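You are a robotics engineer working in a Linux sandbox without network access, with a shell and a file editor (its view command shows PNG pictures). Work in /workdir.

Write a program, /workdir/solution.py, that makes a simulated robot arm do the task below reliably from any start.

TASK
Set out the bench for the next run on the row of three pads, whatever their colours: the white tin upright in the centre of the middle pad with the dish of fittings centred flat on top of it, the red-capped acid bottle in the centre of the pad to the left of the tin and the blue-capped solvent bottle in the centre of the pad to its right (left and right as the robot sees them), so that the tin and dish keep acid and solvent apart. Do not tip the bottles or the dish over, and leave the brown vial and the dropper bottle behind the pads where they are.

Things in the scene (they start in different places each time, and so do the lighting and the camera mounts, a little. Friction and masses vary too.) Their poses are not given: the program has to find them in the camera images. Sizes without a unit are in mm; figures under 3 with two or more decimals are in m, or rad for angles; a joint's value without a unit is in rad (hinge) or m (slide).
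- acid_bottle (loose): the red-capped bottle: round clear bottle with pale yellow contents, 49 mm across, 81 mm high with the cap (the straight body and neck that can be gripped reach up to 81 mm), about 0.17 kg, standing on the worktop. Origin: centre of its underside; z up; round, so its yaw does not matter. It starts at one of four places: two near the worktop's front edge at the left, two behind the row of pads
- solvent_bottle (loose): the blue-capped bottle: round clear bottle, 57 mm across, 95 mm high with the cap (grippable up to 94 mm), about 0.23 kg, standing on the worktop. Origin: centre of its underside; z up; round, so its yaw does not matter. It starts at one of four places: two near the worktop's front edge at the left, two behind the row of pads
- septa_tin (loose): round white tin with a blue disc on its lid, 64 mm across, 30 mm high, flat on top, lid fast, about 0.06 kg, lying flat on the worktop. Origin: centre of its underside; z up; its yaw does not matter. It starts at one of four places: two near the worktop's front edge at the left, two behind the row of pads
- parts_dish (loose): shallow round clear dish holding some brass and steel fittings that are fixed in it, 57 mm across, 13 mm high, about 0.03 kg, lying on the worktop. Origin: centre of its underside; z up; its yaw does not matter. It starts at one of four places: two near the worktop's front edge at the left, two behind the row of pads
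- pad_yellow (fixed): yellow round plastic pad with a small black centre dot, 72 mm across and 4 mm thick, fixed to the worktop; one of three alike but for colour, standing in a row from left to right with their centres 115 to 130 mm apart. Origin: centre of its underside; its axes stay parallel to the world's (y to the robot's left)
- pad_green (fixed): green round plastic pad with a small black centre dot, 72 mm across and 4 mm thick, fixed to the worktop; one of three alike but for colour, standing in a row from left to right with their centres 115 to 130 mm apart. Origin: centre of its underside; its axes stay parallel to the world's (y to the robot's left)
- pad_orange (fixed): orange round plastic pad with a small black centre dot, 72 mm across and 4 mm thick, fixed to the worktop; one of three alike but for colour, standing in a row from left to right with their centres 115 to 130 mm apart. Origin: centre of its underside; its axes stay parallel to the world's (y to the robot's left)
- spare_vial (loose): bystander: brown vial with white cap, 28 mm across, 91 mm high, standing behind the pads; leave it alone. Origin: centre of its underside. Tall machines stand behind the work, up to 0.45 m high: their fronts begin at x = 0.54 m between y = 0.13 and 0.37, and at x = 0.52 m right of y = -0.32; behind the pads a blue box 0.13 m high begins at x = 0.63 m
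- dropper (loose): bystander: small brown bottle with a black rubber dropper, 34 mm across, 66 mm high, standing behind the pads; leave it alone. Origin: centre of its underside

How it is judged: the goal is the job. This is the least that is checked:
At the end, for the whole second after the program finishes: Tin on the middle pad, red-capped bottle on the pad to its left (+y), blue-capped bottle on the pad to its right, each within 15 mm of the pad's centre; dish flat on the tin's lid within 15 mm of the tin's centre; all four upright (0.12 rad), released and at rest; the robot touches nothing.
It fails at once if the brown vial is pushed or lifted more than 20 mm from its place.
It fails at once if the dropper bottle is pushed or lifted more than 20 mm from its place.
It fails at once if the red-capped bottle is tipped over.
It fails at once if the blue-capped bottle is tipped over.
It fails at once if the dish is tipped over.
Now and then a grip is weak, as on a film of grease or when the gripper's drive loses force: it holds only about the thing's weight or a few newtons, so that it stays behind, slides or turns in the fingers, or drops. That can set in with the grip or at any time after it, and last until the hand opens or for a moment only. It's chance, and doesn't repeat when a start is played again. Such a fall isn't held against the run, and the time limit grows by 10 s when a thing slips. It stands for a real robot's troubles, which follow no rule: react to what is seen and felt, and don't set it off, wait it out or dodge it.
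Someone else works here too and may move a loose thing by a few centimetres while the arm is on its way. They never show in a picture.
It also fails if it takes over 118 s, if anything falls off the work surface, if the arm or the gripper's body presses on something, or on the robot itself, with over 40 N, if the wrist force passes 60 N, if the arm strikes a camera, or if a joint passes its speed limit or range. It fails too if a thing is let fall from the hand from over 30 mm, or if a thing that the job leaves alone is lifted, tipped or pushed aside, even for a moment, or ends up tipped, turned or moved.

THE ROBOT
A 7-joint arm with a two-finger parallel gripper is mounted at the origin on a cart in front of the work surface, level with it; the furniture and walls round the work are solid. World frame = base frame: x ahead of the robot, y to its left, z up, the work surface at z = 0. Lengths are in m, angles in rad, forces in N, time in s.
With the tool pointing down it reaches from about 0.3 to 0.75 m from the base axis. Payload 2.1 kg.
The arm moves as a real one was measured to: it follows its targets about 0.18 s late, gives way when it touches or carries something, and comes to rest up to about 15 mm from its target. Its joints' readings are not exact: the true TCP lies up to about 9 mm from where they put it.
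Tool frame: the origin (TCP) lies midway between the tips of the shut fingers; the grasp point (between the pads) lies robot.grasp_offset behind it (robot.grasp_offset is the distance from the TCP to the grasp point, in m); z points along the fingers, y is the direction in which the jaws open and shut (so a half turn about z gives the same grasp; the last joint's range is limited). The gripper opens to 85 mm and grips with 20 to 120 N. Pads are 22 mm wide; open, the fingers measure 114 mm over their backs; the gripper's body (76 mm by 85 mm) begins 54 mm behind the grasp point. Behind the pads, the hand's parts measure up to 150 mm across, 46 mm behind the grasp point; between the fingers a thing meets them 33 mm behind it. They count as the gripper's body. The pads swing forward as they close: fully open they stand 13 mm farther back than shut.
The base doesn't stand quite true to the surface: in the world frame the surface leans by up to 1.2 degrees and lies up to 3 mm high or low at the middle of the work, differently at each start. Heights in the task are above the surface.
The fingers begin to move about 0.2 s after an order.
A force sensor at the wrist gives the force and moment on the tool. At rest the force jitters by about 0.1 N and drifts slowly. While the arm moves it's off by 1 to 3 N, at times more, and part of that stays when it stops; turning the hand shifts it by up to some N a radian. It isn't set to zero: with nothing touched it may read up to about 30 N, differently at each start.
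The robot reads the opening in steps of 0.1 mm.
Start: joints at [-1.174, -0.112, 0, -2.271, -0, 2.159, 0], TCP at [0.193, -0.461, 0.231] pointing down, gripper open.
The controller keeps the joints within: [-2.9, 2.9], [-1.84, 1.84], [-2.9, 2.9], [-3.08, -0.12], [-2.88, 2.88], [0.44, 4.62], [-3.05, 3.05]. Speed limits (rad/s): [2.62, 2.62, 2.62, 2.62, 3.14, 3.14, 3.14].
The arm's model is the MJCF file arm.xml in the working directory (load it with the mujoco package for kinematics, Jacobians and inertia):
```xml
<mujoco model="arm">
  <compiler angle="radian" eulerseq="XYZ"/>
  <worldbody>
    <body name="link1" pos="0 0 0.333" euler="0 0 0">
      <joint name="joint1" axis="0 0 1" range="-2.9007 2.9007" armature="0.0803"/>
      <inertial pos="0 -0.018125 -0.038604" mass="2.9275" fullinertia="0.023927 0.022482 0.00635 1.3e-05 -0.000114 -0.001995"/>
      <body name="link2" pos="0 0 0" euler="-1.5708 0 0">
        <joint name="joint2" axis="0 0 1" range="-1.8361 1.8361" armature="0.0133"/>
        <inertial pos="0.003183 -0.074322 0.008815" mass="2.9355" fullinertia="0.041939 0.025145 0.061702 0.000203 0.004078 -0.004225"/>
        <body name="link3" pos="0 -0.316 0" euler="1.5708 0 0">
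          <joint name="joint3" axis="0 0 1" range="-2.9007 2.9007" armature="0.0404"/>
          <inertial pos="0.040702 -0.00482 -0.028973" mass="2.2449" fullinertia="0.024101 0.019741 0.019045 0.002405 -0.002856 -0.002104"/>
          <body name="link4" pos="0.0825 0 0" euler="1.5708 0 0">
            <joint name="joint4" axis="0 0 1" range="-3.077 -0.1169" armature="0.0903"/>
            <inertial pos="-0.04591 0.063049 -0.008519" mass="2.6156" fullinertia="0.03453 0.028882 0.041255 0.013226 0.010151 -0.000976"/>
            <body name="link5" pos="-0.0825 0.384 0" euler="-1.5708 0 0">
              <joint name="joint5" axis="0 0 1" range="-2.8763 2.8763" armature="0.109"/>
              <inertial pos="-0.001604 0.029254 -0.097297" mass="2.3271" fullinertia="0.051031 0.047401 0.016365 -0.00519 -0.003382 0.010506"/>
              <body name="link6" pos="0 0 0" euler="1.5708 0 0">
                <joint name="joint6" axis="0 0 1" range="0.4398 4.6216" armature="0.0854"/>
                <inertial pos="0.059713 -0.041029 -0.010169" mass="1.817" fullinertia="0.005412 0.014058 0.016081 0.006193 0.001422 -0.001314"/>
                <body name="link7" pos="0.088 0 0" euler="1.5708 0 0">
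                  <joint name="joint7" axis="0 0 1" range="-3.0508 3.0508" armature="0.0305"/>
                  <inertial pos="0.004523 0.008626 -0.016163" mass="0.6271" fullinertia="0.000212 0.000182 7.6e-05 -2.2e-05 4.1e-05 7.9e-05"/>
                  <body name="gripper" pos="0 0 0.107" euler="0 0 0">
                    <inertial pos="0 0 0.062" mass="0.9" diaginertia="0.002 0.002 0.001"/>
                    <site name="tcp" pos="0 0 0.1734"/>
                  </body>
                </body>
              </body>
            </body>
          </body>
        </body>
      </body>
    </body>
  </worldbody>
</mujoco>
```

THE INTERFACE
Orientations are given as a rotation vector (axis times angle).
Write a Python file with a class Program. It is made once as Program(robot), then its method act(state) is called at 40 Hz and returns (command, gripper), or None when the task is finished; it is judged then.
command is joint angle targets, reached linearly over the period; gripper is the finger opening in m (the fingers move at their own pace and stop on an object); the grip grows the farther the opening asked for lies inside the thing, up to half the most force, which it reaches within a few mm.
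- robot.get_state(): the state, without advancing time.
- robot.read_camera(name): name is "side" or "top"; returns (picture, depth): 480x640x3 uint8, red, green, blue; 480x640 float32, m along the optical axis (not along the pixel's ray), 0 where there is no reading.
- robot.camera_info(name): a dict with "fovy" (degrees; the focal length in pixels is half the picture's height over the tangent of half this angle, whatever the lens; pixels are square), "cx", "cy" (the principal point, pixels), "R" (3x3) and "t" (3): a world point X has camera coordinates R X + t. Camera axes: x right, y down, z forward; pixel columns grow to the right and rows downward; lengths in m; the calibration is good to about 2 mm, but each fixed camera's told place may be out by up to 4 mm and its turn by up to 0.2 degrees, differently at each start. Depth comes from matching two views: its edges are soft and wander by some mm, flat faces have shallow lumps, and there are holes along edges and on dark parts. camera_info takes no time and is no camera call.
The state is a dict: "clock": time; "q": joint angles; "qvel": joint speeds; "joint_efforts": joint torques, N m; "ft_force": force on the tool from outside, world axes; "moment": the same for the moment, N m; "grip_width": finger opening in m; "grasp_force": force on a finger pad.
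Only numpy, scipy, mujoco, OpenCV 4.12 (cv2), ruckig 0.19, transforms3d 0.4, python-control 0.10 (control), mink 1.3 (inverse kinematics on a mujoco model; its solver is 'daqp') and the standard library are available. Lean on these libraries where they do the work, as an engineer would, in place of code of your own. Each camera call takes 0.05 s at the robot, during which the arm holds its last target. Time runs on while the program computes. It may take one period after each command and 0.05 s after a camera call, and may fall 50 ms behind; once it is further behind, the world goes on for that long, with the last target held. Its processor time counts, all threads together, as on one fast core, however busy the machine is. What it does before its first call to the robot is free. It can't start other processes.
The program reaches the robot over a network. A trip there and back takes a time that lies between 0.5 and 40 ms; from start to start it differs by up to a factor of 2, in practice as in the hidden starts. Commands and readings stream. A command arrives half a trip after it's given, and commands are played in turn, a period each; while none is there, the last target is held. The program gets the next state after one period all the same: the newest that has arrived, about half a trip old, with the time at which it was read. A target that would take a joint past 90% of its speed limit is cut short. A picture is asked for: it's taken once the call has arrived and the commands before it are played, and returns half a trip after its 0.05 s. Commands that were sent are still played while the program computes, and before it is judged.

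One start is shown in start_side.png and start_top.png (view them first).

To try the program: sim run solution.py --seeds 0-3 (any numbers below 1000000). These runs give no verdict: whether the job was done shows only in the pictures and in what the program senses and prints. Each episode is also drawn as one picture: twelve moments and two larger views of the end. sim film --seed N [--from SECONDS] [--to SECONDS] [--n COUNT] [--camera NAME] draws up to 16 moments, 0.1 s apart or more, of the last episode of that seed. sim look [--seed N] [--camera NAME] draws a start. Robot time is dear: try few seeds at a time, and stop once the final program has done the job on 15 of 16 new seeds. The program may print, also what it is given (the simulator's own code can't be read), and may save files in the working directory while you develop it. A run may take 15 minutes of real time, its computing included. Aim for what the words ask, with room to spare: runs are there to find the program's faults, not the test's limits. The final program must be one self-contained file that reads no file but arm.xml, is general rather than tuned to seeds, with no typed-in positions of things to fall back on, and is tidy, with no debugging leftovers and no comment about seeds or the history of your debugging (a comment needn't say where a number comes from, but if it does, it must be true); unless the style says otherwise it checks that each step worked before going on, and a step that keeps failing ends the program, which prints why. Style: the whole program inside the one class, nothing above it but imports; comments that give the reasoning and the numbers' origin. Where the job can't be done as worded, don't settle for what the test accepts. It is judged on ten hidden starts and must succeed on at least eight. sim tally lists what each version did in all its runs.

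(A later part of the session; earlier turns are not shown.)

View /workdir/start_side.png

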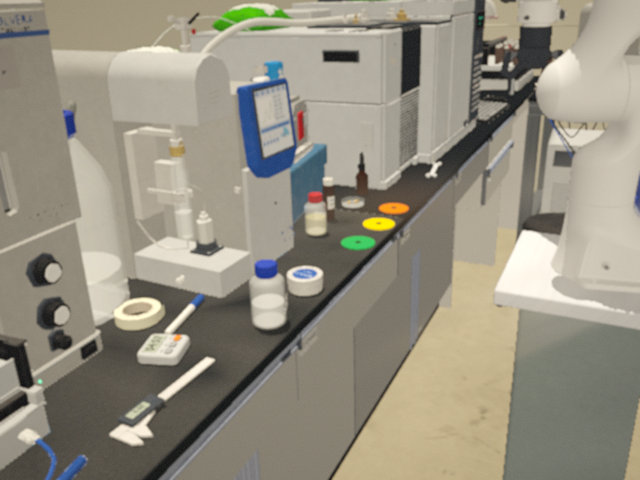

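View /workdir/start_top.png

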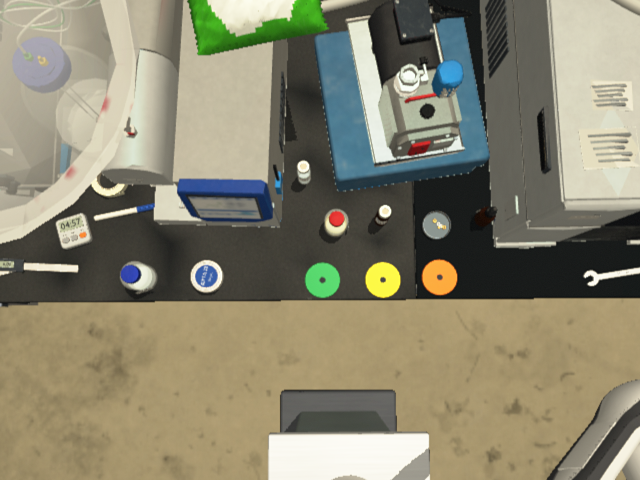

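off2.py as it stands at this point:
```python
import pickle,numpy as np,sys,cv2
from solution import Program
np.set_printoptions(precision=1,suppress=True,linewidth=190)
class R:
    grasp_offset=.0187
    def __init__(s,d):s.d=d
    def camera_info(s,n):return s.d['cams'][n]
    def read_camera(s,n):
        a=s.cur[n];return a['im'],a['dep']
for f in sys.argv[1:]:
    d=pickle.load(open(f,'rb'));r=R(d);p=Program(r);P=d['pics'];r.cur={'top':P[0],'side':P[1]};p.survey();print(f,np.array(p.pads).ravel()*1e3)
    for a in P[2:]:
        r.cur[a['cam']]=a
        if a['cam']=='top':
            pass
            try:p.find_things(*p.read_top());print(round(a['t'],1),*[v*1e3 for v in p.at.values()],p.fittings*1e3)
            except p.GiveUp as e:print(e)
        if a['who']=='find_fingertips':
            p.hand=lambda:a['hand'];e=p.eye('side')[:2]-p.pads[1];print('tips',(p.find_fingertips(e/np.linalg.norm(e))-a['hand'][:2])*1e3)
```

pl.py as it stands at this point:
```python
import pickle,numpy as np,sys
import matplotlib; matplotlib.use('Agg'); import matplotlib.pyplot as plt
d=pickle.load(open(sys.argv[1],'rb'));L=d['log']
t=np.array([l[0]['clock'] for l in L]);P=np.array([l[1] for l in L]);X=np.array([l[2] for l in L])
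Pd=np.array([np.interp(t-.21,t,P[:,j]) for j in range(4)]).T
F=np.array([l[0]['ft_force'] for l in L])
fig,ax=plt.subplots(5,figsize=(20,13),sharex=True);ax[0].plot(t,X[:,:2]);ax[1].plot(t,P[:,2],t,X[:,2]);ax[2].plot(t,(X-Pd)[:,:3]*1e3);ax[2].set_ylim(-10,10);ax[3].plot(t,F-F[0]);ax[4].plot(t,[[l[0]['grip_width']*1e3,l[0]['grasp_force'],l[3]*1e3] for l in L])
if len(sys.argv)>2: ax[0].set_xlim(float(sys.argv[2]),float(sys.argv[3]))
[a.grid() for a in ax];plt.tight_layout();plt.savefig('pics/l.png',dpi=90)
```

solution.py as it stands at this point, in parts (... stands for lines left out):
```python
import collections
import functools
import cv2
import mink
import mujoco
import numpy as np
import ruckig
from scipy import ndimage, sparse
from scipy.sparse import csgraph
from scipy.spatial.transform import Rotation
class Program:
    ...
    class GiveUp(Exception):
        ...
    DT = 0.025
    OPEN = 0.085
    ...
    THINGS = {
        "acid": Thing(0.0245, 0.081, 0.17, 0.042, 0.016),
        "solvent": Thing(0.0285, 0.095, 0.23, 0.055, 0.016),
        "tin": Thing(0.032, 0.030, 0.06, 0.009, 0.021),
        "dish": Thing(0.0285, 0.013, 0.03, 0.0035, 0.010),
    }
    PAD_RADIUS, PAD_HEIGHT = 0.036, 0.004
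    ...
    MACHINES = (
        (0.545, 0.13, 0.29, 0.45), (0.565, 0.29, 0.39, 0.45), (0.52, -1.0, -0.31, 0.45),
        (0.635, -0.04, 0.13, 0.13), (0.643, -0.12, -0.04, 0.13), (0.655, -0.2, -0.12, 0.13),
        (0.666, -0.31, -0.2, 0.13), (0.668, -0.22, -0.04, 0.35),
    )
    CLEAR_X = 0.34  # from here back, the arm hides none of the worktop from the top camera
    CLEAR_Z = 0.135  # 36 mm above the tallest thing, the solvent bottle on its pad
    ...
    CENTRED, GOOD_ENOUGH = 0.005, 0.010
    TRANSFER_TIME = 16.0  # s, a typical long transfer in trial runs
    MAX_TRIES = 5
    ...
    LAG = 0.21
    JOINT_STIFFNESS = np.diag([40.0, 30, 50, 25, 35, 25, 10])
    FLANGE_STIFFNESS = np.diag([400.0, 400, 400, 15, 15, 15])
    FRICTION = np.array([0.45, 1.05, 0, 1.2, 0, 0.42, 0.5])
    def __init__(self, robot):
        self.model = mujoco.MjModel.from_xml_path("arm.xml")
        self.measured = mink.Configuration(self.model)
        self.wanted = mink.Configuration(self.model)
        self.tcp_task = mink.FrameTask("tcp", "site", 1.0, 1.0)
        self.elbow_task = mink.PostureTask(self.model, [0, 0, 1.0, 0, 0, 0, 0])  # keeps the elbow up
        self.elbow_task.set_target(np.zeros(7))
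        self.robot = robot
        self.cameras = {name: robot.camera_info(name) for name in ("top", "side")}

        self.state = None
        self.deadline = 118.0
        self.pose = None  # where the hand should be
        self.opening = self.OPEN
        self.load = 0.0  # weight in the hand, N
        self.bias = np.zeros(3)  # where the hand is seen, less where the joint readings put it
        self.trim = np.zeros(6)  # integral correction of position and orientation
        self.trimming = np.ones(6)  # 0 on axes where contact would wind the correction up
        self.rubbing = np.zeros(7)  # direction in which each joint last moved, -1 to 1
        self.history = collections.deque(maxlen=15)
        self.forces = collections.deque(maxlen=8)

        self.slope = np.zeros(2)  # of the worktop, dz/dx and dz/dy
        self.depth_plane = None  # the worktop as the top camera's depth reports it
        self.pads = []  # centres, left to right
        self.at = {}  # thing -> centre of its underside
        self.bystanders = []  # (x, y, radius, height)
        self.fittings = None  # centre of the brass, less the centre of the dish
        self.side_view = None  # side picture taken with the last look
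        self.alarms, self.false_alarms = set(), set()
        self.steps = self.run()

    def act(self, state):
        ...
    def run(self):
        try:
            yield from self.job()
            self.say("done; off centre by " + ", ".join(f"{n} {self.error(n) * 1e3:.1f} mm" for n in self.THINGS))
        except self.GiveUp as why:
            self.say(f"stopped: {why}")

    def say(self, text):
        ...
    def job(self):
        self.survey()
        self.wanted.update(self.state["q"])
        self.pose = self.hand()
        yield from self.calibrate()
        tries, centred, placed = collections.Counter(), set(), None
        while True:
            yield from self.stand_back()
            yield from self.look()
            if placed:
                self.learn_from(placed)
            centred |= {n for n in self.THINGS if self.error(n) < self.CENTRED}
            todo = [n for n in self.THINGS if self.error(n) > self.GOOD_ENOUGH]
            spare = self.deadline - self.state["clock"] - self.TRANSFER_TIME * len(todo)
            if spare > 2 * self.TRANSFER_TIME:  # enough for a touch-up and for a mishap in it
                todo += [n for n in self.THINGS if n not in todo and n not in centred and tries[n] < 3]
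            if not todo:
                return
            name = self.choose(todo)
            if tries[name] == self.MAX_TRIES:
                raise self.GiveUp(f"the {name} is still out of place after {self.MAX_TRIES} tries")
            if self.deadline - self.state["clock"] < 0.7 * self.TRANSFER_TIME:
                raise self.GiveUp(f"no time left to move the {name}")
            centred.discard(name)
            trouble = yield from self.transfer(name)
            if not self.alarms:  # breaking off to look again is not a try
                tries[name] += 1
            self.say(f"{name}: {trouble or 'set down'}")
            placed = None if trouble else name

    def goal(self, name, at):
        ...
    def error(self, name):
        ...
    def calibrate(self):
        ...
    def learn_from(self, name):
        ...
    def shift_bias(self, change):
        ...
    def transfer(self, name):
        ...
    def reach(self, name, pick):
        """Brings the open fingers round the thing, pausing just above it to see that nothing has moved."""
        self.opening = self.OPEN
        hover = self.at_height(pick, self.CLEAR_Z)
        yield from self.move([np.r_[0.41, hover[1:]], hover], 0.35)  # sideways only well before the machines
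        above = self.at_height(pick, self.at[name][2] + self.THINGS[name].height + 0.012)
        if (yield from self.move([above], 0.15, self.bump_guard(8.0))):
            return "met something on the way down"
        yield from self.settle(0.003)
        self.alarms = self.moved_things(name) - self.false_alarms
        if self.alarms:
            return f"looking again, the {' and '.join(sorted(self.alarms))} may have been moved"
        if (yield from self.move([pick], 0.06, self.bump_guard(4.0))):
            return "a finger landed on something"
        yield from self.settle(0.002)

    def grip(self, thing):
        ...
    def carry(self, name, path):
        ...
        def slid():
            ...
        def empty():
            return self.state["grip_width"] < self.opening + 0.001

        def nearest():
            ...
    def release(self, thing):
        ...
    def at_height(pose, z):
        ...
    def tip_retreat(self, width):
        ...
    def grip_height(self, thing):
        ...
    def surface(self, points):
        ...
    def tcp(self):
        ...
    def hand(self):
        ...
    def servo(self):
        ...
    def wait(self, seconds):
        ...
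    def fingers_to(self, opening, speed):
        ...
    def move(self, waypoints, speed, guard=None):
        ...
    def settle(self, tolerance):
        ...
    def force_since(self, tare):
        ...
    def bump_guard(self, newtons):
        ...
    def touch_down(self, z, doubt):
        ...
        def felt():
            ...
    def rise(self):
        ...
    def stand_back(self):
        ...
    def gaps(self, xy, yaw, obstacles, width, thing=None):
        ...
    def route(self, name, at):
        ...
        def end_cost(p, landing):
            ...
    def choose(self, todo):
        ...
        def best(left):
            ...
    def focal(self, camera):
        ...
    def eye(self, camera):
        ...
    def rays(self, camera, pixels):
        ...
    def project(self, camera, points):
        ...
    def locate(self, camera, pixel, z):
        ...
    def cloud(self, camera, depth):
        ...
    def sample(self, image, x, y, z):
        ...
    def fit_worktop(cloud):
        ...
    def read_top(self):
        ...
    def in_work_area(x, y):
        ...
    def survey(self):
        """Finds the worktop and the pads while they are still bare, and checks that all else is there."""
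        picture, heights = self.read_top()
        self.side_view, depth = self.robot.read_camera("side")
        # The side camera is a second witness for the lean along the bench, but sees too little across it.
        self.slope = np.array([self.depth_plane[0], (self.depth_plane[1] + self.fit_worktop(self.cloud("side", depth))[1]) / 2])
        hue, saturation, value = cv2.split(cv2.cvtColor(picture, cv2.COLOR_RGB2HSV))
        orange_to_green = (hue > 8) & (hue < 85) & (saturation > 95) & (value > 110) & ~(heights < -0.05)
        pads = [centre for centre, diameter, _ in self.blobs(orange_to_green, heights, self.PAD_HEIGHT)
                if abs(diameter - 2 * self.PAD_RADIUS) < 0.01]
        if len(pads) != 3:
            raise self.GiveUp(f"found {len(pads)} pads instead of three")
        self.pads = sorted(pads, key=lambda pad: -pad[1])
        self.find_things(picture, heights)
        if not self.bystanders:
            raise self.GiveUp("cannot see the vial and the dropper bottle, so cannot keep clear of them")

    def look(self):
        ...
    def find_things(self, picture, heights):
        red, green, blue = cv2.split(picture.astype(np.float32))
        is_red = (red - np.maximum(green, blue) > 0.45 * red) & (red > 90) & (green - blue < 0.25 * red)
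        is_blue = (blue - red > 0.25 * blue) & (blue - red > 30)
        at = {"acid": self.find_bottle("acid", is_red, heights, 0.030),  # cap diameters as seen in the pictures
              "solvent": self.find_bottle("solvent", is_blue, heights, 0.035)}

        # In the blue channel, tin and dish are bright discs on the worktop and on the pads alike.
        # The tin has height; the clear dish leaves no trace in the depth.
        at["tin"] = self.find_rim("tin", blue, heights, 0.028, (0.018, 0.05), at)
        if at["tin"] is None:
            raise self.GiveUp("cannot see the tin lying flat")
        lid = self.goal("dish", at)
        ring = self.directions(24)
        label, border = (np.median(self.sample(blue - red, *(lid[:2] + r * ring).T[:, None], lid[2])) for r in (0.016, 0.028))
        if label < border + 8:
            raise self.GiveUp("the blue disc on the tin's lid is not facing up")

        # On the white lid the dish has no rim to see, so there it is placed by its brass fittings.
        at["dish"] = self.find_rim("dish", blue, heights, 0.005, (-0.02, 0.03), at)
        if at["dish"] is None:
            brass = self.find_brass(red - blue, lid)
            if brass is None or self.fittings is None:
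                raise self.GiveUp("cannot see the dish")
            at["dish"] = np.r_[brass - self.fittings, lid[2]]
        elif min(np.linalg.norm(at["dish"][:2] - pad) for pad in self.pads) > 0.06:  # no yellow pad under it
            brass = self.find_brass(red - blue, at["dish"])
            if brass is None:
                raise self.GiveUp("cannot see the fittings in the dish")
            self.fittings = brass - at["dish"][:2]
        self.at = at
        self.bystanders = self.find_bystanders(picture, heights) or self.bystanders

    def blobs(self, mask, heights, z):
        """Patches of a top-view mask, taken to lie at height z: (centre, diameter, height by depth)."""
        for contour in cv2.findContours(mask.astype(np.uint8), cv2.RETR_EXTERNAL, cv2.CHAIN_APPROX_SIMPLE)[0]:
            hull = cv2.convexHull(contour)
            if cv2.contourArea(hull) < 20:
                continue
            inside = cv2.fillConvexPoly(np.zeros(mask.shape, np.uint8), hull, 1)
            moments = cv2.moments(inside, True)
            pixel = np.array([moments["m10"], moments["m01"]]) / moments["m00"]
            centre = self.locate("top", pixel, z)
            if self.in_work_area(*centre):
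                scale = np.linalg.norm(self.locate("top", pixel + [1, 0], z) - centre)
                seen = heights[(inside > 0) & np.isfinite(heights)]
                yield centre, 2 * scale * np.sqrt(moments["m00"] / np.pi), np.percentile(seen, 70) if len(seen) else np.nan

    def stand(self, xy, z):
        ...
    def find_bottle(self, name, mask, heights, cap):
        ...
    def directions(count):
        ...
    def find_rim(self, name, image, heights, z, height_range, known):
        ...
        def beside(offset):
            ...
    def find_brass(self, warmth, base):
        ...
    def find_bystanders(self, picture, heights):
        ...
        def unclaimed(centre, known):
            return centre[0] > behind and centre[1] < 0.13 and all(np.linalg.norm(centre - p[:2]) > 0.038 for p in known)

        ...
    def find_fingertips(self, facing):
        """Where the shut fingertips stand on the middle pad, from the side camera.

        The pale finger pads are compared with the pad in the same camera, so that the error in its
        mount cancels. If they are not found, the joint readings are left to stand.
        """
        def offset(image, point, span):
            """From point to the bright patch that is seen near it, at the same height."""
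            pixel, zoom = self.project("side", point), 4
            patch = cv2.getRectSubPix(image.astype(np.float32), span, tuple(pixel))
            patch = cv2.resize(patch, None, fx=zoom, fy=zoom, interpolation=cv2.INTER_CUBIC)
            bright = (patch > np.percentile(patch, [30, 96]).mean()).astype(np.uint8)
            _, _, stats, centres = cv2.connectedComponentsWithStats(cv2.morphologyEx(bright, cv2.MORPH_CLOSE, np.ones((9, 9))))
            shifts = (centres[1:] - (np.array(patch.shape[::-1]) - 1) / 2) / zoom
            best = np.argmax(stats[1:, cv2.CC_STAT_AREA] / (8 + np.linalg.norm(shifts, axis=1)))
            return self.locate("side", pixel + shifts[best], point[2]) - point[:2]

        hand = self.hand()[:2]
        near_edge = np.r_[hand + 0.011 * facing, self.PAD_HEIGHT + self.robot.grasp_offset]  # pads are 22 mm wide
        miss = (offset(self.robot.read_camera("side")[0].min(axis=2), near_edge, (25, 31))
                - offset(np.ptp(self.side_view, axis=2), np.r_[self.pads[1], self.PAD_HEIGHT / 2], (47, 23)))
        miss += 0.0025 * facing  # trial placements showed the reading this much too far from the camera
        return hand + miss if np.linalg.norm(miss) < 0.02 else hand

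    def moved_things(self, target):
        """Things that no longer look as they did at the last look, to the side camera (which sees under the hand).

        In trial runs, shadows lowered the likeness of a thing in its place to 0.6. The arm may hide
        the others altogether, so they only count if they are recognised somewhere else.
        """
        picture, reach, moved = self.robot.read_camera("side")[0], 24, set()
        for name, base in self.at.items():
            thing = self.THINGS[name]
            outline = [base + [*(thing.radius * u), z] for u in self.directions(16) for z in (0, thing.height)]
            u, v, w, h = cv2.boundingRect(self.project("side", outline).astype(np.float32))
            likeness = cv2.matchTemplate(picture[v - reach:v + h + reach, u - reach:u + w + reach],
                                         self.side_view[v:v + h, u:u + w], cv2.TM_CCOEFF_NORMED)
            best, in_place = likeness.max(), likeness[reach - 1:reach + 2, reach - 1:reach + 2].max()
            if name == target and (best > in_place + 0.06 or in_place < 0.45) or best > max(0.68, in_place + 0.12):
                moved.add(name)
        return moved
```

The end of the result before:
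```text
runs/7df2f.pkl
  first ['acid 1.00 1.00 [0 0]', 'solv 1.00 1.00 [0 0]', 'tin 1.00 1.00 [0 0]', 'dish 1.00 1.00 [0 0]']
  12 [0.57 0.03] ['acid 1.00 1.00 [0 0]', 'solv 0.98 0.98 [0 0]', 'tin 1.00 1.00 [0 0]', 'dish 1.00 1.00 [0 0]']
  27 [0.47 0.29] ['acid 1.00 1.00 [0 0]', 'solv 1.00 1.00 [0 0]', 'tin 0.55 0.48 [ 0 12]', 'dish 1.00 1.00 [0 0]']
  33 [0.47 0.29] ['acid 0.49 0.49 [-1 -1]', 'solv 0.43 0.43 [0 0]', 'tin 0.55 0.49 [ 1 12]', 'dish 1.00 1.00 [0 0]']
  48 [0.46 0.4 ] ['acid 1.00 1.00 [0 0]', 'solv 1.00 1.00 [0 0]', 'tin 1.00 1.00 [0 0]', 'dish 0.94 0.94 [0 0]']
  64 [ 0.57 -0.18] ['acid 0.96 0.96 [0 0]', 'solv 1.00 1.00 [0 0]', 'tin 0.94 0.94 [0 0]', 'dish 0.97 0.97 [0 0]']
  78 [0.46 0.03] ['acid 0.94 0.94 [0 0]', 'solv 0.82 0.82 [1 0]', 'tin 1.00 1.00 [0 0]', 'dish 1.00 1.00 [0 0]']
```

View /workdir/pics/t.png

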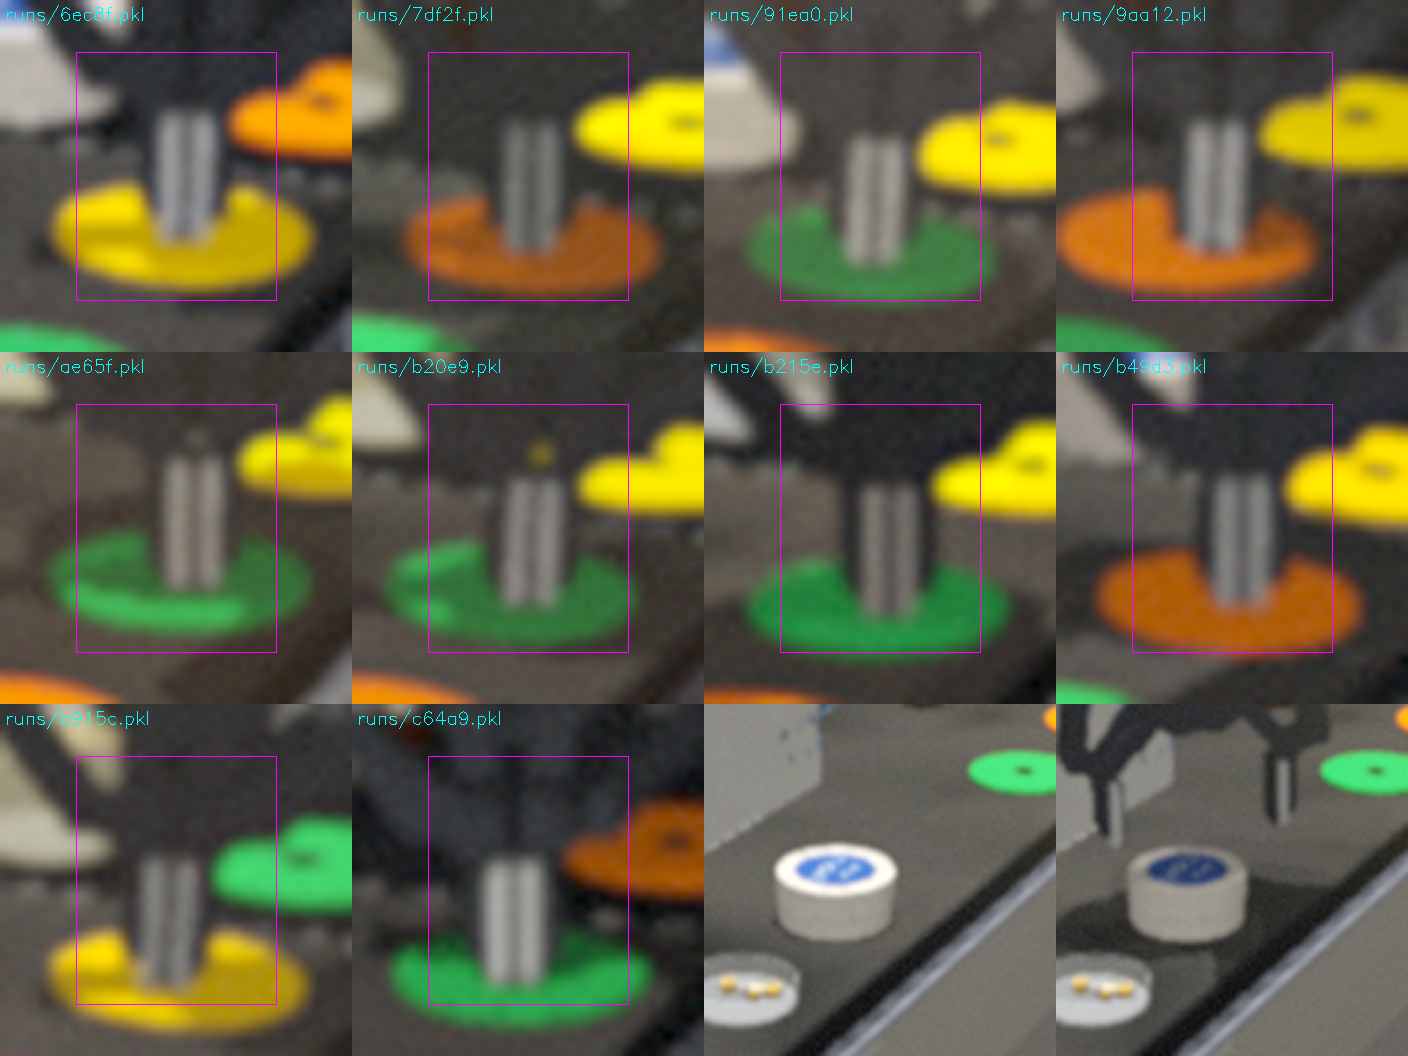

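```bash
cd /workdir; python3 off2.py runs/* | grep -E 'tips|runs' | cut -c1-40 | paste - - > /tmp/a; python3 - <<'E'
import re
s=open('solution.py').read()
a=s.index("        def offset(image, point, span):");b=s.index("        miss += 0.0025")
s=s[:a]+'''        def offset(image, outline):
            """How far a bright shape is seen from where its outline says it is, at the same height."""
            zoom, border, reach = 4, 3, 11  # a 20 mm error is 9 pixels
            centre, pixels = np.mean(outline, axis=0), self.project("side", outline)
            pixel = self.project("side", centre)
            size = np.ceil(np.ptp(pixels, axis=0)).astype(int) + 2 * border
            corners = (pixels - pixel) * zoom + (size * zoom - 1) / 2
            shape = cv2.fillConvexPoly(np.zeros(size[::-1] * zoom, np.float32), np.round(corners * 16).astype(int), 1, shift=4)
            patch = cv2.getRectSubPix(image.astype(np.float32), (size + 2 * reach).tolist(), pixel.tolist())
            patch = cv2.resize(patch, None, fx=zoom, fy=zoom, interpolation=cv2.INTER_CUBIC)
            best = cv2.minMaxLoc(cv2.matchTemplate(patch, ndimage.gaussian_filter(shape, zoom), cv2.TM_CCOEFF_NORMED))[3]
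            return self.locate("side", pixel + np.divide(best, zoom) - reach, centre[2]) - centre[:2]

        # The near edges of the two 22 mm wide finger pads make one grey strip, 15 mm wide in the pictures.
        hand, sideways = self.hand()[:2], np.array([-facing[1], facing[0]])
        strip = [[*(hand + 0.011 * facing + 0.0075 * side * sideways), self.PAD_HEIGHT + up * 2 * self.robot.grasp_offset]
                 for side, up in ((-1, 0), (1, 0), (1, 1), (-1, 1))]
        pad = [[*(self.pads[1] + self.PAD_RADIUS * u), self.PAD_HEIGHT / 2] for u in self.directions(24)]
        miss = offset(self.robot.read_camera("side")[0].min(axis=2), strip) - offset(np.ptp(self.side_view, axis=2), pad)
'''+s[b:]
open('solution.py','w').write(s)
E
python3 off2.py runs/* | grep -E 'tips' | paste /tmp/a -
cat > off4.py <<'E'
import pickle,numpy as np,sys,cv2,glob
from solution import Program
class R:
    def __init__(s,d):s.d=d
    def camera_info(s,n):return s.d['cams'][n]
def f0(i):return i
def f1(i):return np.log(i.astype('f4')+10)
def f2(i):
    l=f1(i);g=l.mean(2);return np.dstack([g,3*(l[...,2]-l[...,0]),3*(l[...,0]-l[...,1])])
def score(self,before,picture,name,p):
        thing=self.THINGS[name]
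        outline = [p + [*(thing.radius * u), z] for u in self.directions(16) for z in (0, thing.height)]
        u, v, w, h = cv2.boundingRect(self.project('side',outline).astype(np.float32));reach=24;o=[]
        for f in(f0,f1,f2):
            m = cv2.matchTemplate(f(picture[v - reach:v + h + reach, u - reach:u + w + reach]),f(before[v:v + h, u:u + w]), cv2.TM_CCOEFF_NORMED);o+=[m.max(),m[reach-1:reach+2,reach-1:reach+2].max()]
        return np.array(o)
np.set_printoptions(precision=2,suppress=True)
for f in glob.glob('runs/*')+glob.glob('old/*'):
    d=pickle.load(open(f,'rb'));p=Program(R(d));p.slope=d['slope'];S=[a for a in d['pics'] if a['cam']=='side']
    o=score(p,S[0]['im'],S[2]['im'],'acid',S[1]['at']['acid'])
    if o[1]<.9:print('REAL',f,o)
    for b,a in zip(S,S[1:]):
        if a['who'] in('has_moved','moved_things'):
            for n,q in a['at'].items():
                o=score(p,b['im'],a['im'],n,q);tg=np.linalg.norm(q[:2]-a['hand'][:2])<.01
                if tg and o[1::2].min()<.75 or (o[::2]>np.maximum(.68,o[1::2]+.1)).any():print('target' if tg else 'other ',f,round(a['t']),n,o)
E
python3 off4.py
```

```text
runs/6ec8f.pkl [ 462.6   54.4  464.5  -7	tips [-0.4  0.1]	tips [-0.7  0.3]
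runs/7df2f.pkl [ 466.9   35.2  465.1  -8	tips [-0.3  4. ]	tips [0.1 2.9]
runs/91ea0.pkl [ 464.8   38.   469.5  -8	tips [0. 0.]	tips [-1.6  4.2]
runs/9aa12.pkl [ 444.4   56.4  451.   -6	tips [-8.1 -1. ]	tips [-8.1  0.3]
runs/ae65f.pkl [ 462.9  111.3  458.7  -1	tips [-4.   1.1]	tips [-4.4  2.3]
runs/b20e9.pkl [ 459.1   66.3  464.4  -5	tips [-7.4  4.6]	tips [-7.9  6.1]
runs/b215e.pkl [ 462.8   83.6  465.7  -3	tips [-4.6  3.9]	tips [-4.6  4.5]
runs/b49d3.pkl [ 469.5   81.   469.1  -4	tips [-2.8 -0.9]	tips [-2.1 -2.3]
runs/b915c.pkl [ 477.2   48.1  473.1  -7	tips [2.7 4.4]	tips [3.  3.1]
runs/c64a9.pkl [ 456.7   47.   462.   -7	tips [0.8 4. ]	tips [-0.1  6.7]
target runs/b20e9.pkl 40 tin [0.72 0.72 0.8  0.8  0.94 0.94]
REAL runs/ae65f.pkl [0.97 0.45 0.96 0.42 0.98 0.54]
target runs/ae65f.pkl 39 tin [0.74 0.74 0.78 0.78 0.94 0.94]
target runs/b49d3.pkl 12 tin [0.63 0.63 0.7  0.7  0.8  0.8 ]
other  runs/b49d3.pkl 26 acid [0.93 0.56 0.93 0.63 0.98 0.59]
other  runs/b49d3.pkl 31 dish [0.88 0.68 0.9  0.65 0.76 0.63]
other  runs/b49d3.pkl 35 dish [0.87 0.8  0.9  0.78 0.74 0.74]
REAL runs/c64a9.pkl [0.73 0.49 0.67 0.45 0.86 0.46]
target runs/b215e.pkl 12 tin [0.73 0.73 0.76 0.76 0.95 0.95]
target runs/7df2f.pkl 27 tin [0.55 0.48 0.58 0.58 0.93 0.93]
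target runs/7df2f.pkl 33 tin [0.55 0.49 0.59 0.59 0.93 0.93]
REAL runs/b915c.pkl [0.85 0.2  0.8  0.21 0.93 0.23]
target old/b49d3.pkl 12 tin [0.63 0.63 0.72 0.72 0.86 0.86]
target old/b49d3.pkl 25 tin [0.6  0.6  0.76 0.76 0.95 0.95]
other  old/b49d3.pkl 38 acid [0.96 0.53 0.95 0.56 0.97 0.69]
REAL old/c64a9.pkl [0.73 0.49 0.67 0.45 0.86 0.46]
```

```bash
cd /workdir; python3 - <<'E'
s=open('solution.py').read()
a=s.index("    def moved_things")
s=s[:a]+'''    def moved_things(self, target):
        """Things that no longer look as they did at the last look, to the side camera (which sees under the hand).

        In trial pictures a thing scored 0.8 or more in its place, even in the hand's shadow, and 0.7
        or less after a move. The arm may hide all but the target, so the others only count if they
        are recognised somewhere else.
        """
        def features(picture):
            red, green, blue = cv2.split(np.log(picture.astype(np.float32) + 10))  # colour ratios survive a shadow
            return np.dstack([(red + green + blue) / 3, 3 * (blue - red), 3 * (red - green)])

        before, now = features(self.side_view), features(self.robot.read_camera("side")[0])
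        reach, moved = 24, set()  # pixels: about 4 cm at the nearest place
        for name, base in self.at.items():
            thing = self.THINGS[name]
            outline = [base + [*(thing.radius * u), z] for u in self.directions(16) for z in (0, thing.height)]
            u, v, w, h = cv2.boundingRect(self.project("side", outline).astype(np.float32))
            likeness = cv2.matchTemplate(now[v - reach:v + h + reach, u - reach:u + w + reach],
                                         before[v:v + h, u:u + w], cv2.TM_CCOEFF_NORMED)
            best, in_place = likeness.max(), likeness[reach - 1:reach + 2, reach - 1:reach + 2].max()
            if best > max(0.8, in_place + 0.1) or (name == target and in_place < 0.7):
                moved.add(name)
        return moved
'''
open('solution.py','w').write(s)
E
cat > inj_tail.py <<'E'

Dbg=Program
class Program(Dbg):
    t0=None; used=None
    def carry(s,name,path):
        s.used=s.used or set()
        if name not in s.used and name in WHO:
            s.used.add(name); s.trig=(name,path[-1,:2].copy(),s.state['grip_width'])
        r=yield from super().carry(name,path); s.trig=None; return r
    trig=None
    def act(s,st):
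        r=super().act(st)
        if r is None: return r
        if s.trig and s.t0 is None and np.linalg.norm(s.hand()[:2]-s.trig[1])<WHO[s.trig[0]]:
            s.t0=st['clock']; s.w=s.trig[2]; print('INJECT',s.trig[0],round(s.t0,1),np.round(s.hand(),3)); s.trig=None
        if s.t0 is not None:
            if st['clock']-s.t0<0.15: return r[0],s.w+0.005
            s.t0=None
        return r
E
(cat solution.py dbg_tail.py; echo "WHO={'solvent':.2,'acid':.1,'dish':.07}"; cat inj_tail.py) > inj.py; sim run inj.py --seeds 0
(cat solution.py dbg_tail.py; echo "WHO={'solvent':.08,'tin':.13}"; cat inj_tail.py) > inj.py; sim run inj.py --seeds 7
```

```text
seed 0: ran (101.57 s, 0.78 s of it while the program computed)
  peaks (forces smoothed over 0.04 s; joint_speed as a share of its limit): {'wrist_N': 8.12, 'joint_speed': 0.54}
  printed:
     23.8 s  tin: set down
             err [1.3 0.3] jaw 1.1 yaw -45 bias [ 0.1  3.1 -4.3]
    INJECT acid 33.5 [ 0.463  0.145  0.061 -0.791]
     35.9 s  acid: it slipped in the fingers
     48.3 s  acid: set down
             err [  4.7 -20.6] jaw 4.7 yaw -90 bias [ 0.6  3.6 -4.3]
     59.9 s  acid: set down
             err [-0.7 -0.6] jaw -0.7 yaw -90 bias [ 0.6  3.6 -4.3]
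    INJECT dish 68.7 [ 0.516 -0.031  0.05  -0.264]
     71.2 s  dish: it slipped in the fingers
     78.1 s  weak grip, 8 N
     79.5 s  weak grip, 18 N
     86.9 s  dish: set down
             err [-1.1  1.1] jaw -1.1 yaw -90 bias [ 0.1  3.6 -4.3]
    INJECT solvent 93.6 [ 0.57  -0.177  0.05  -2.354]
     98.7 s  solvent: set down
             err [-1.7 -0.5] jaw -0.8 yaw -135 bias [-0.6  3.6 -4.3]
     99.9 s  done; off centre by acid 0.9 mm, solvent 1.8 mm, tin 1.1 mm, dish 1.9 mm
    runs/bb18a.pkl bias [-1.   4.  -4.3]
seed 0 drawn, picture: /workdir/pics/film_27_0.png
1 run
seed 7: ran (104.32 s, 1.3 s of it while the program computed)
  peaks (forces smoothed over 0.04 s; joint_speed as a share of its limit): {'wrist_N': 8.24, 'joint_speed': 0.45}
  printed:
    INJECT solvent 16.8 [ 0.493 -0.141  0.075 -0.269]
     19.1 s  solvent: it slipped in the fingers
     31.7 s  solvent: set down
             err [ 2.9 -0. ] jaw 2.0 yaw -45 bias [ 0.1  2.9 -2.1]
    INJECT tin 42.3 [ 0.465  0.041  0.03  -0.792]
     45.0 s  tin: it slipped in the fingers
     51.5 s  weak grip, 3 N
     58.8 s  tin: set down
             err [-1.8  1.5] jaw -1.8 yaw -90 bias [ 1.1  3.8 -2.1]
     74.9 s  dish: set down
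             err [ 0.9 -1.5] jaw -0.5 yaw -45 bias [-0.2  3.8 -2.1]
     89.7 s  acid: set down
             err [-4.5 -3. ] jaw -1.0 yaw -135 bias [-0.4  3.6 -2.1]
    101.6 s  acid: set down
             err [-0.6  0.5] jaw -0.6 yaw -90 bias [-0.9  4.1 -2.1]
    102.8 s  done; off centre by acid 0.7 mm, solvent 2.9 mm, tin 2.4 mm, dish 1.8 mm
    runs/7df2f.pkl bias [-1.3  4.1 -2.1]
seed 7 drawn, picture: /workdir/pics/film_28_7.png
1 run
```

```bash
cd /workdir; python3 off2.py runs/bb18a.pkl; python3 pl.py runs/bb18a.pkl 32 50; python3 - <<'E'
import pickle,numpy as np,cv2
d=pickle.load(open('runs/bb18a.pkl','rb'))
T=[cv2.resize(a['im'][230:310,260:390],(650,400),interpolation=cv2.INTER_CUBIC) for a in d['pics'] if a['cam']=='top' and 34<a['t']<62]
S=[cv2.resize(a['im'][195:275,285:415],(650,400),interpolation=cv2.INTER_CUBIC) for a in d['pics'] if a['who']=='look' and 34<a['t']<62]
cv2.imwrite('pics/t.png',np.vstack([np.hstack(T),np.hstack(S)])[...,::-1])
E
```

View /workdir/pics/t.png

View /workdir/pics/l.png

```text
runs/bb18a.pkl [ 460.5   46.9  467.3  -80.4  468.3 -200. ]
tips [0.1 3.1]
8.2 [476.5 280.5   0. ] [ 570.  -177.4    0. ] [475.6 399.4   0. ] [563.2  23.4   0. ] [-4.4  3.3]
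25.0 [476.5 280.5   0. ] [ 570.  -177.4    0. ] [468.5 -80.1   4. ] [563.   23.5   0. ] [-4.4  3. ]
37.1 [451.2  96.    0. ] [ 570.  -177.4    0. ] [468.5 -80.1   4. ] [563.2  23.5   0. ] [-4.5  3.1]
49.4 [465.2  26.3   4. ] [ 570.  -177.4    0. ] [468.5 -80.1   4. ] [563.   23.4   0. ] [-4.3  3. ]
61.1 [459.8  46.3   4. ] [ 570.  -177.4    0. ] [468.5 -80.1   4. ] [563.   23.4   0. ] [-4.4  2.9]
72.5 [459.8  46.3   4. ] [ 570.  -177.4    0. ] [468.  -81.2   4. ] [514.2 -12.5   0. ] [-5.6  1.4]
88.1 [459.8  46.3   4. ] [ 570.  -177.4    0. ] [468.1 -81.1   4. ] [467. -80.  34.] [-5.6  1.4]
99.9 [459.8  46.3   4. ] [ 466.6 -200.5    4. ] [468.1 -81.2   4. ] [466.9 -79.7  34. ] [-5.6  1.4]
```

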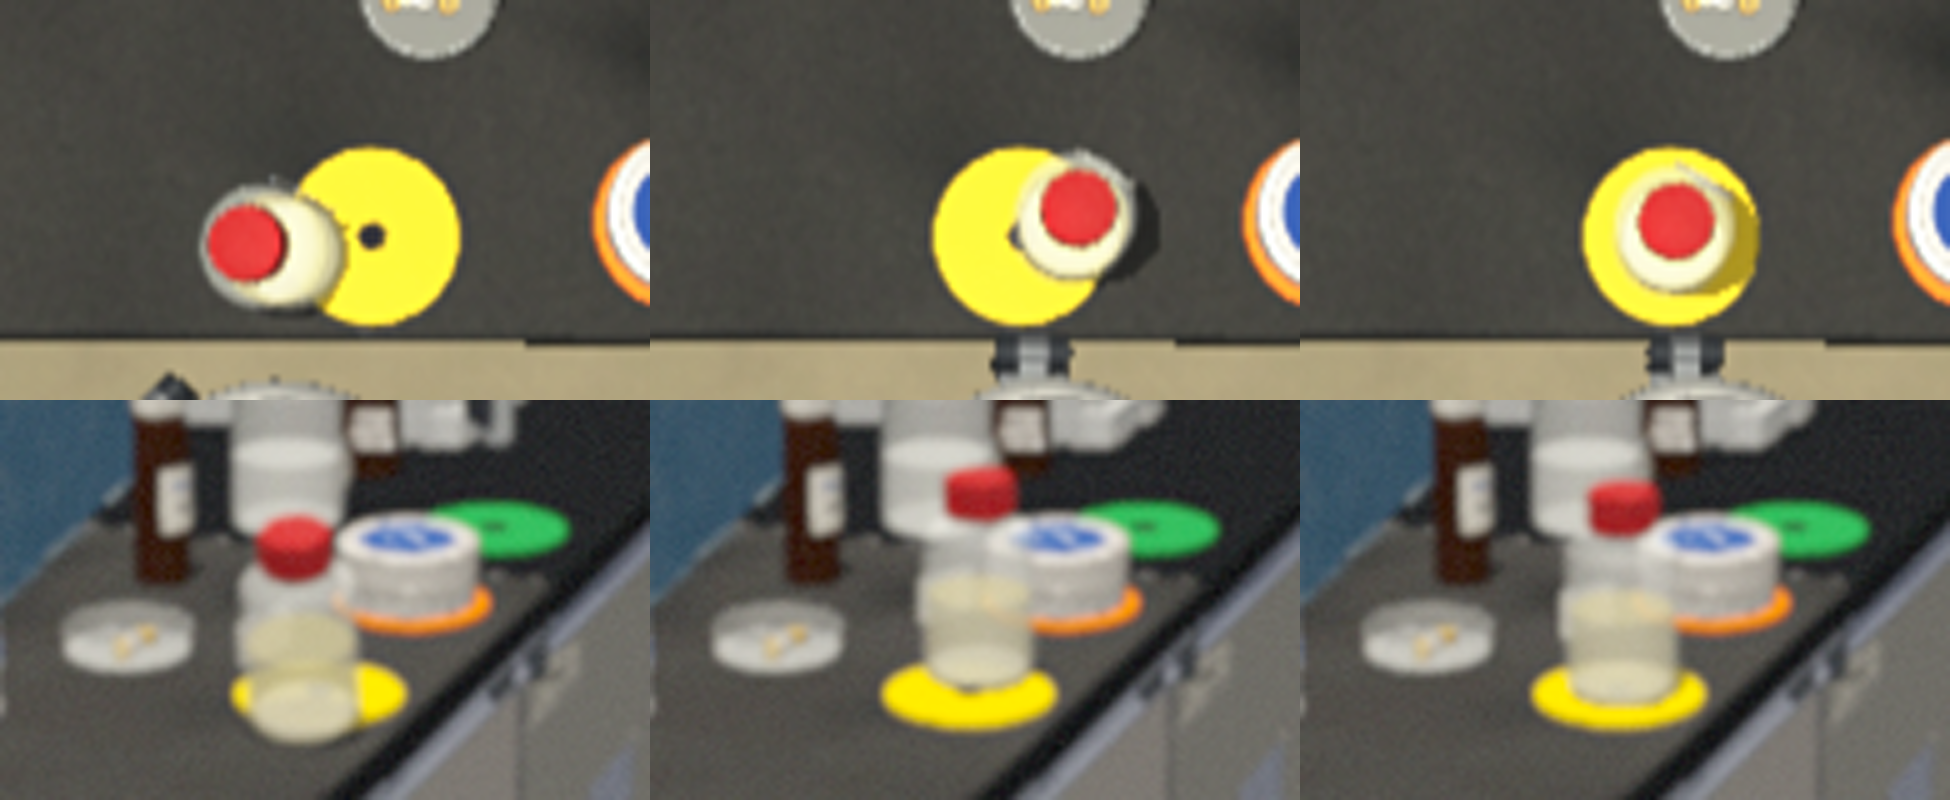

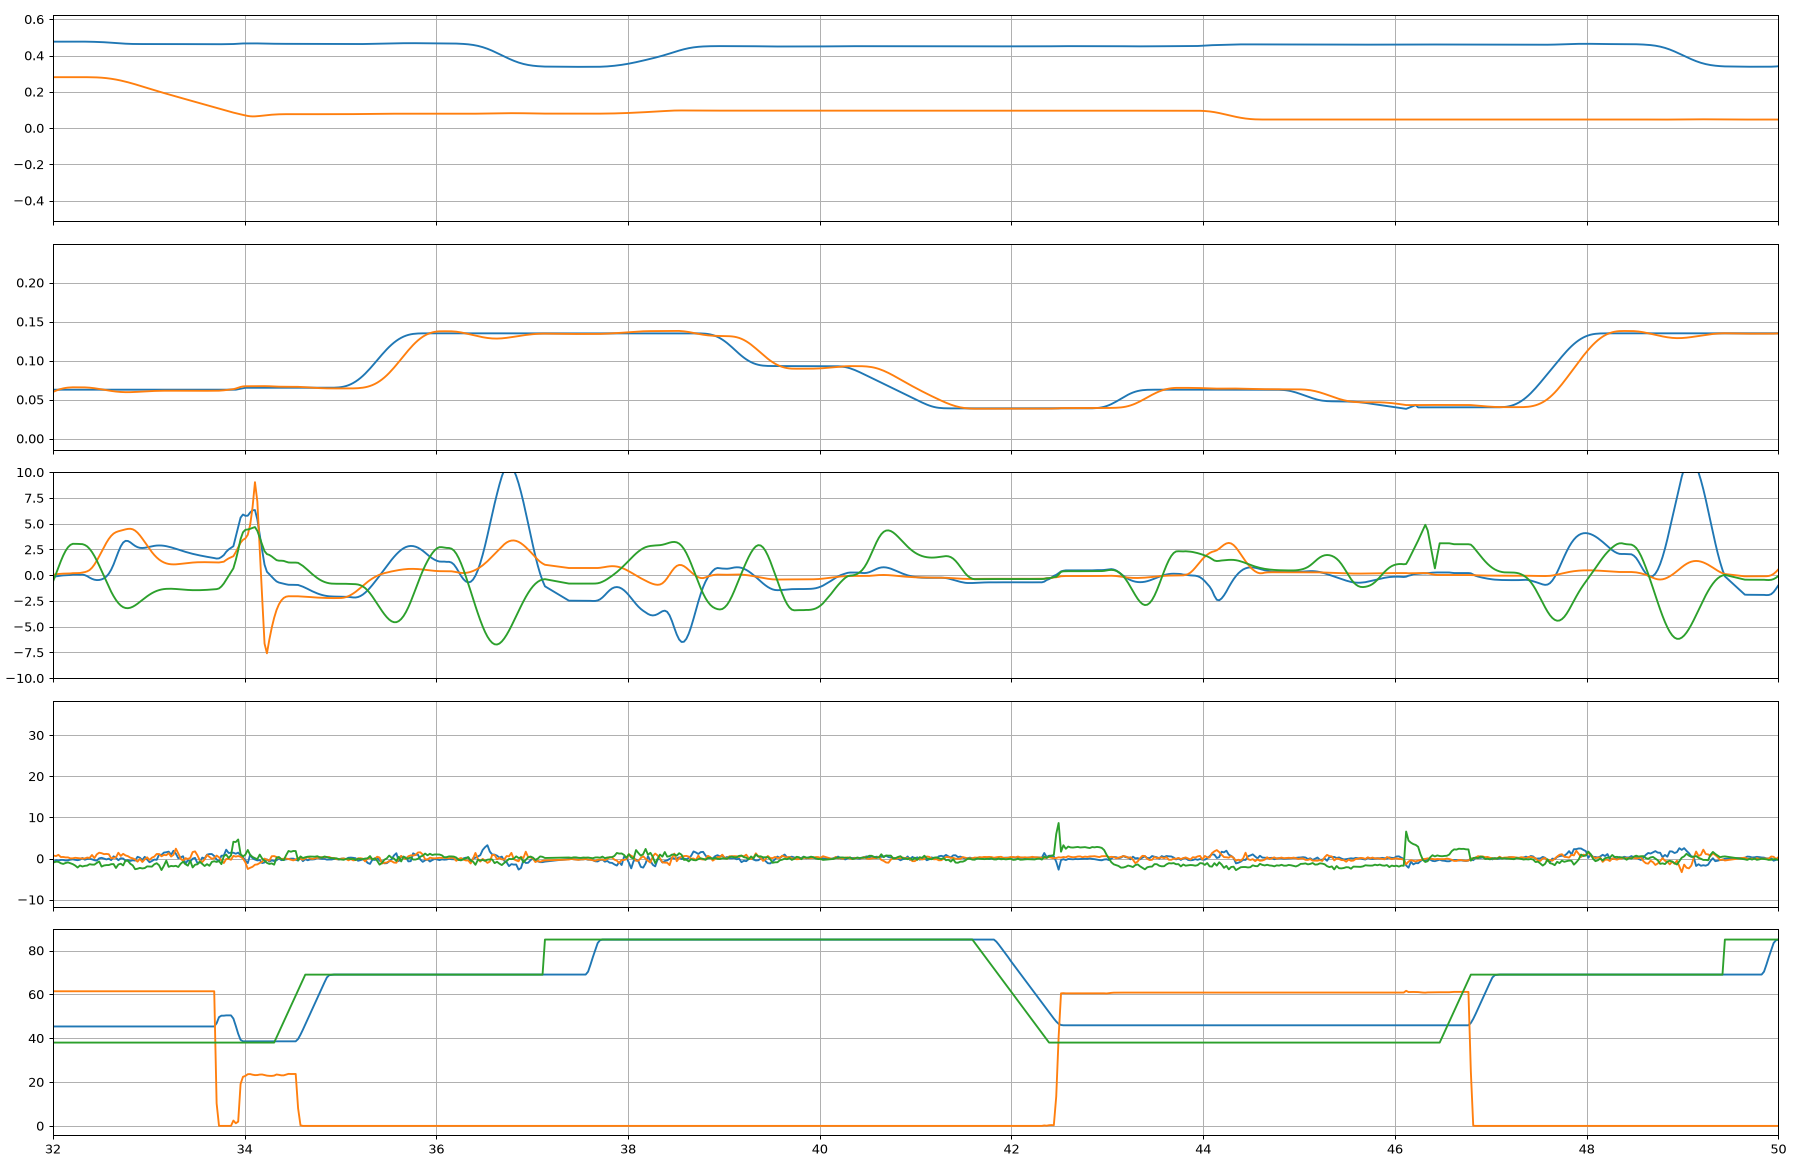

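```bash
cd /workdir; python3 - <<'E'
s=open('solution.py').read()
def r(a,b):
    global s
    assert a in s,a
    s=s.replace(a,b)
r('''return self.state["grip_width"] < self.opening + 0.001''','''return self.state["grip_width"] < self.opening + 0.001 and self.state["grasp_force"] < 2.0''')
r('''            yield from self.job()
            self.say("done; off centre by " + ", ".join(f"{n} {self.error(n) * 1e3:.1f} mm" for n in self.THINGS))
''','''            self.survey()
            at_first = np.array(self.bystanders)[:, None, :2]
            yield from self.job()
            shift = np.linalg.norm(at_first - np.array(self.bystanders)[:, :2], axis=2).min(axis=1).max()
            misses = ", ".join(f"{name} {self.error(name) * 1e3:.1f}" for name in self.THINGS)
            self.say(f"done; mm off centre: {misses}; vial and dropper seen within {shift * 1e3:.1f} mm of their places")
''')
r('''        self.survey()
        self.wanted''','''        self.wanted''')
r('''        self.slope = np.array([self.depth_plane[0], (self.depth_plane[1] + self.fit_worktop(self.cloud("side", depth))[1]) / 2])
''','''        side_plane = self.fit_worktop(self.cloud("side", depth))
        self.slope = np.array([self.depth_plane[0], (self.depth_plane[1] + side_plane[1]) / 2])
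''')
r('''        ring = self.directions(24)
        label, border = (np.median(self.sample(blue - red, *(lid[:2] + r * ring).T[:, None], lid[2])) for r in (0.016, 0.028))
        if label < border + 8:''','''        rings = lid[:2] + np.multiply.outer([0.016, 0.028], self.directions(24))  # on the label and round it
        label, border = np.median(self.sample(blue - red, rings[..., 0], rings[..., 1], lid[2]), axis=1)
        if label < border + 8:''')
r('''                yield centre, 2 * scale * np.sqrt(moments["m00"] / np.pi), np.percentile(seen, 70) if len(seen) else np.nan
''','''                height = np.percentile(seen, 70) if len(seen) else np.nan
                yield centre, 2 * scale * np.sqrt(moments["m00"] / np.pi), height
''')
r('''            return centre[0] > behind and centre[1] < 0.13 and all(np.linalg.norm(centre - p[:2]) > 0.038 for p in known)
''','''            between_machines = centre[0] > behind and centre[1] < 0.13
            return between_machines and all(np.linalg.norm(centre - p[:2]) > 0.038 for p in known)
''')
r('''            shape = cv2.fillConvexPoly(np.zeros(size[::-1] * zoom, np.float32), np.round(corners * 16).astype(int), 1, shift=4)
''','''            shape = np.zeros(size[::-1] * zoom, np.float32)
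            cv2.fillConvexPoly(shape, np.round(corners * 16).astype(int), 1, shift=4)
''')
r('''            best = cv2.minMaxLoc(cv2.matchTemplate(patch, ndimage.gaussian_filter(shape, zoom), cv2.TM_CCOEFF_NORMED))[3]
''','''            likeness = cv2.matchTemplate(patch, ndimage.gaussian_filter(shape, zoom), cv2.TM_CCOEFF_NORMED)
            best = cv2.minMaxLoc(likeness)[3]
''')
r('''        miss = offset(self.robot.read_camera("side")[0].min(axis=2), strip) - offset(np.ptp(self.side_view, axis=2), pad)
''','''        paleness, colourfulness = self.robot.read_camera("side")[0].min(axis=2), np.ptp(self.side_view, axis=2)
        miss = offset(paleness, strip) - offset(colourfulness, pad)
''')
r("        self.alarms, self.false_alarms = set(), set()\n","        self.alarms, self.false_alarms = set(), set()  # things that looked moved from the side; wrongly so\n")
r("If they are not found, the joint readings are left to stand.","If the result is beyond any plausible error, the joint readings stand.")
r('''        miss += 0.0025 * facing  # trial placements showed the reading this much too far from the camera
''','''        miss += 0.0025 * facing  # in trial placements the fingers proved about this much nearer the camera
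''')
open('solution.py','w').write(s)
E
awk 'length>121' solution.py; python3 off2.py runs/* | grep -vc '^[0-9]'; python3 off2.py runs/* | grep -i -E 'cannot|not facing'; sim run solution.py --seeds 100-103
```

```text
        strip = [[*(hand + 0.011 * facing + 0.0075 * side * sideways), self.PAD_HEIGHT + up * 2 * self.robot.grasp_offset]
22
seed 100: ran (83.03 s, 1.06 s of it while the program computed)
  peaks (forces smoothed over 0.04 s; joint_speed as a share of its limit): {'wrist_N': 7.78, 'joint_speed': 0.41}
  printed:
     23.8 s  solvent: set down
     38.2 s  tin: set down
     44.6 s  weak grip, 11 N
     51.0 s  solvent: set down
     65.9 s  dish: set down
     80.4 s  acid: set down
     81.6 s  done; mm off centre: acid 1.7, solvent 2.4, tin 3.0, dish 3.6; vial and dropper seen within 1.6 mm of their places
seed 101: ran (68.87 s, 0.69 s of it while the program computed)
  peaks (forces smoothed over 0.04 s; joint_speed as a share of its limit): {'wrist_N': 8.11, 'joint_speed': 0.43}
  printed:
     20.7 s  tin: set down
     35.4 s  acid: set down
     49.5 s  solvent: set down
     66.2 s  dish: set down
     67.4 s  done; mm off centre: acid 0.9, solvent 4.5, tin 2.3, dish 0.7; vial and dropper seen within 0.1 mm of their places
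seed 102: ran (70.13 s, 0.64 s of it while the program computed)
  peaks (forces smoothed over 0.04 s; joint_speed as a share of its limit): {'wrist_N': 7.53, 'joint_speed': 0.55}; upsets: ['acid_bottle was moved 26 mm at 1.8 s']
  printed:
     22.7 s  solvent: set down
     39.8 s  tin: set down
     53.5 s  acid: set down
     67.5 s  dish: set down
     68.7 s  done; mm off centre: acid 1.4, solvent 3.6, tin 2.6, dish 1.8; vial and dropper seen within 0.6 mm of their places
seed 103: ran (82.13 s, 0.73 s of it while the program computed)
  peaks (forces smoothed over 0.04 s; joint_speed as a share of its limit): {'wrist_N': 7.4, 'joint_speed': 0.45}; upsets: ['acid_bottle was moved 18 mm at 1.6 s']
  printed:
     22.9 s  solvent: set down
     36.8 s  tin: set down
     52.6 s  dish: set down
     67.6 s  acid: set down
     79.5 s  acid: set down
     80.7 s  done; mm off centre: acid 1.1, solvent 3.4, tin 3.2, dish 1.0; vial and dropper seen within 0.7 mm of their places
seed 100 drawn, picture: /workdir/pics/film_32_100.png
seed 101 drawn, picture: /workdir/pics/film_32_101.png
seed 102 drawn, picture: /workdir/pics/film_32_102.png
seed 103 drawn, picture: /workdir/pics/film_32_103.png
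4 run
```

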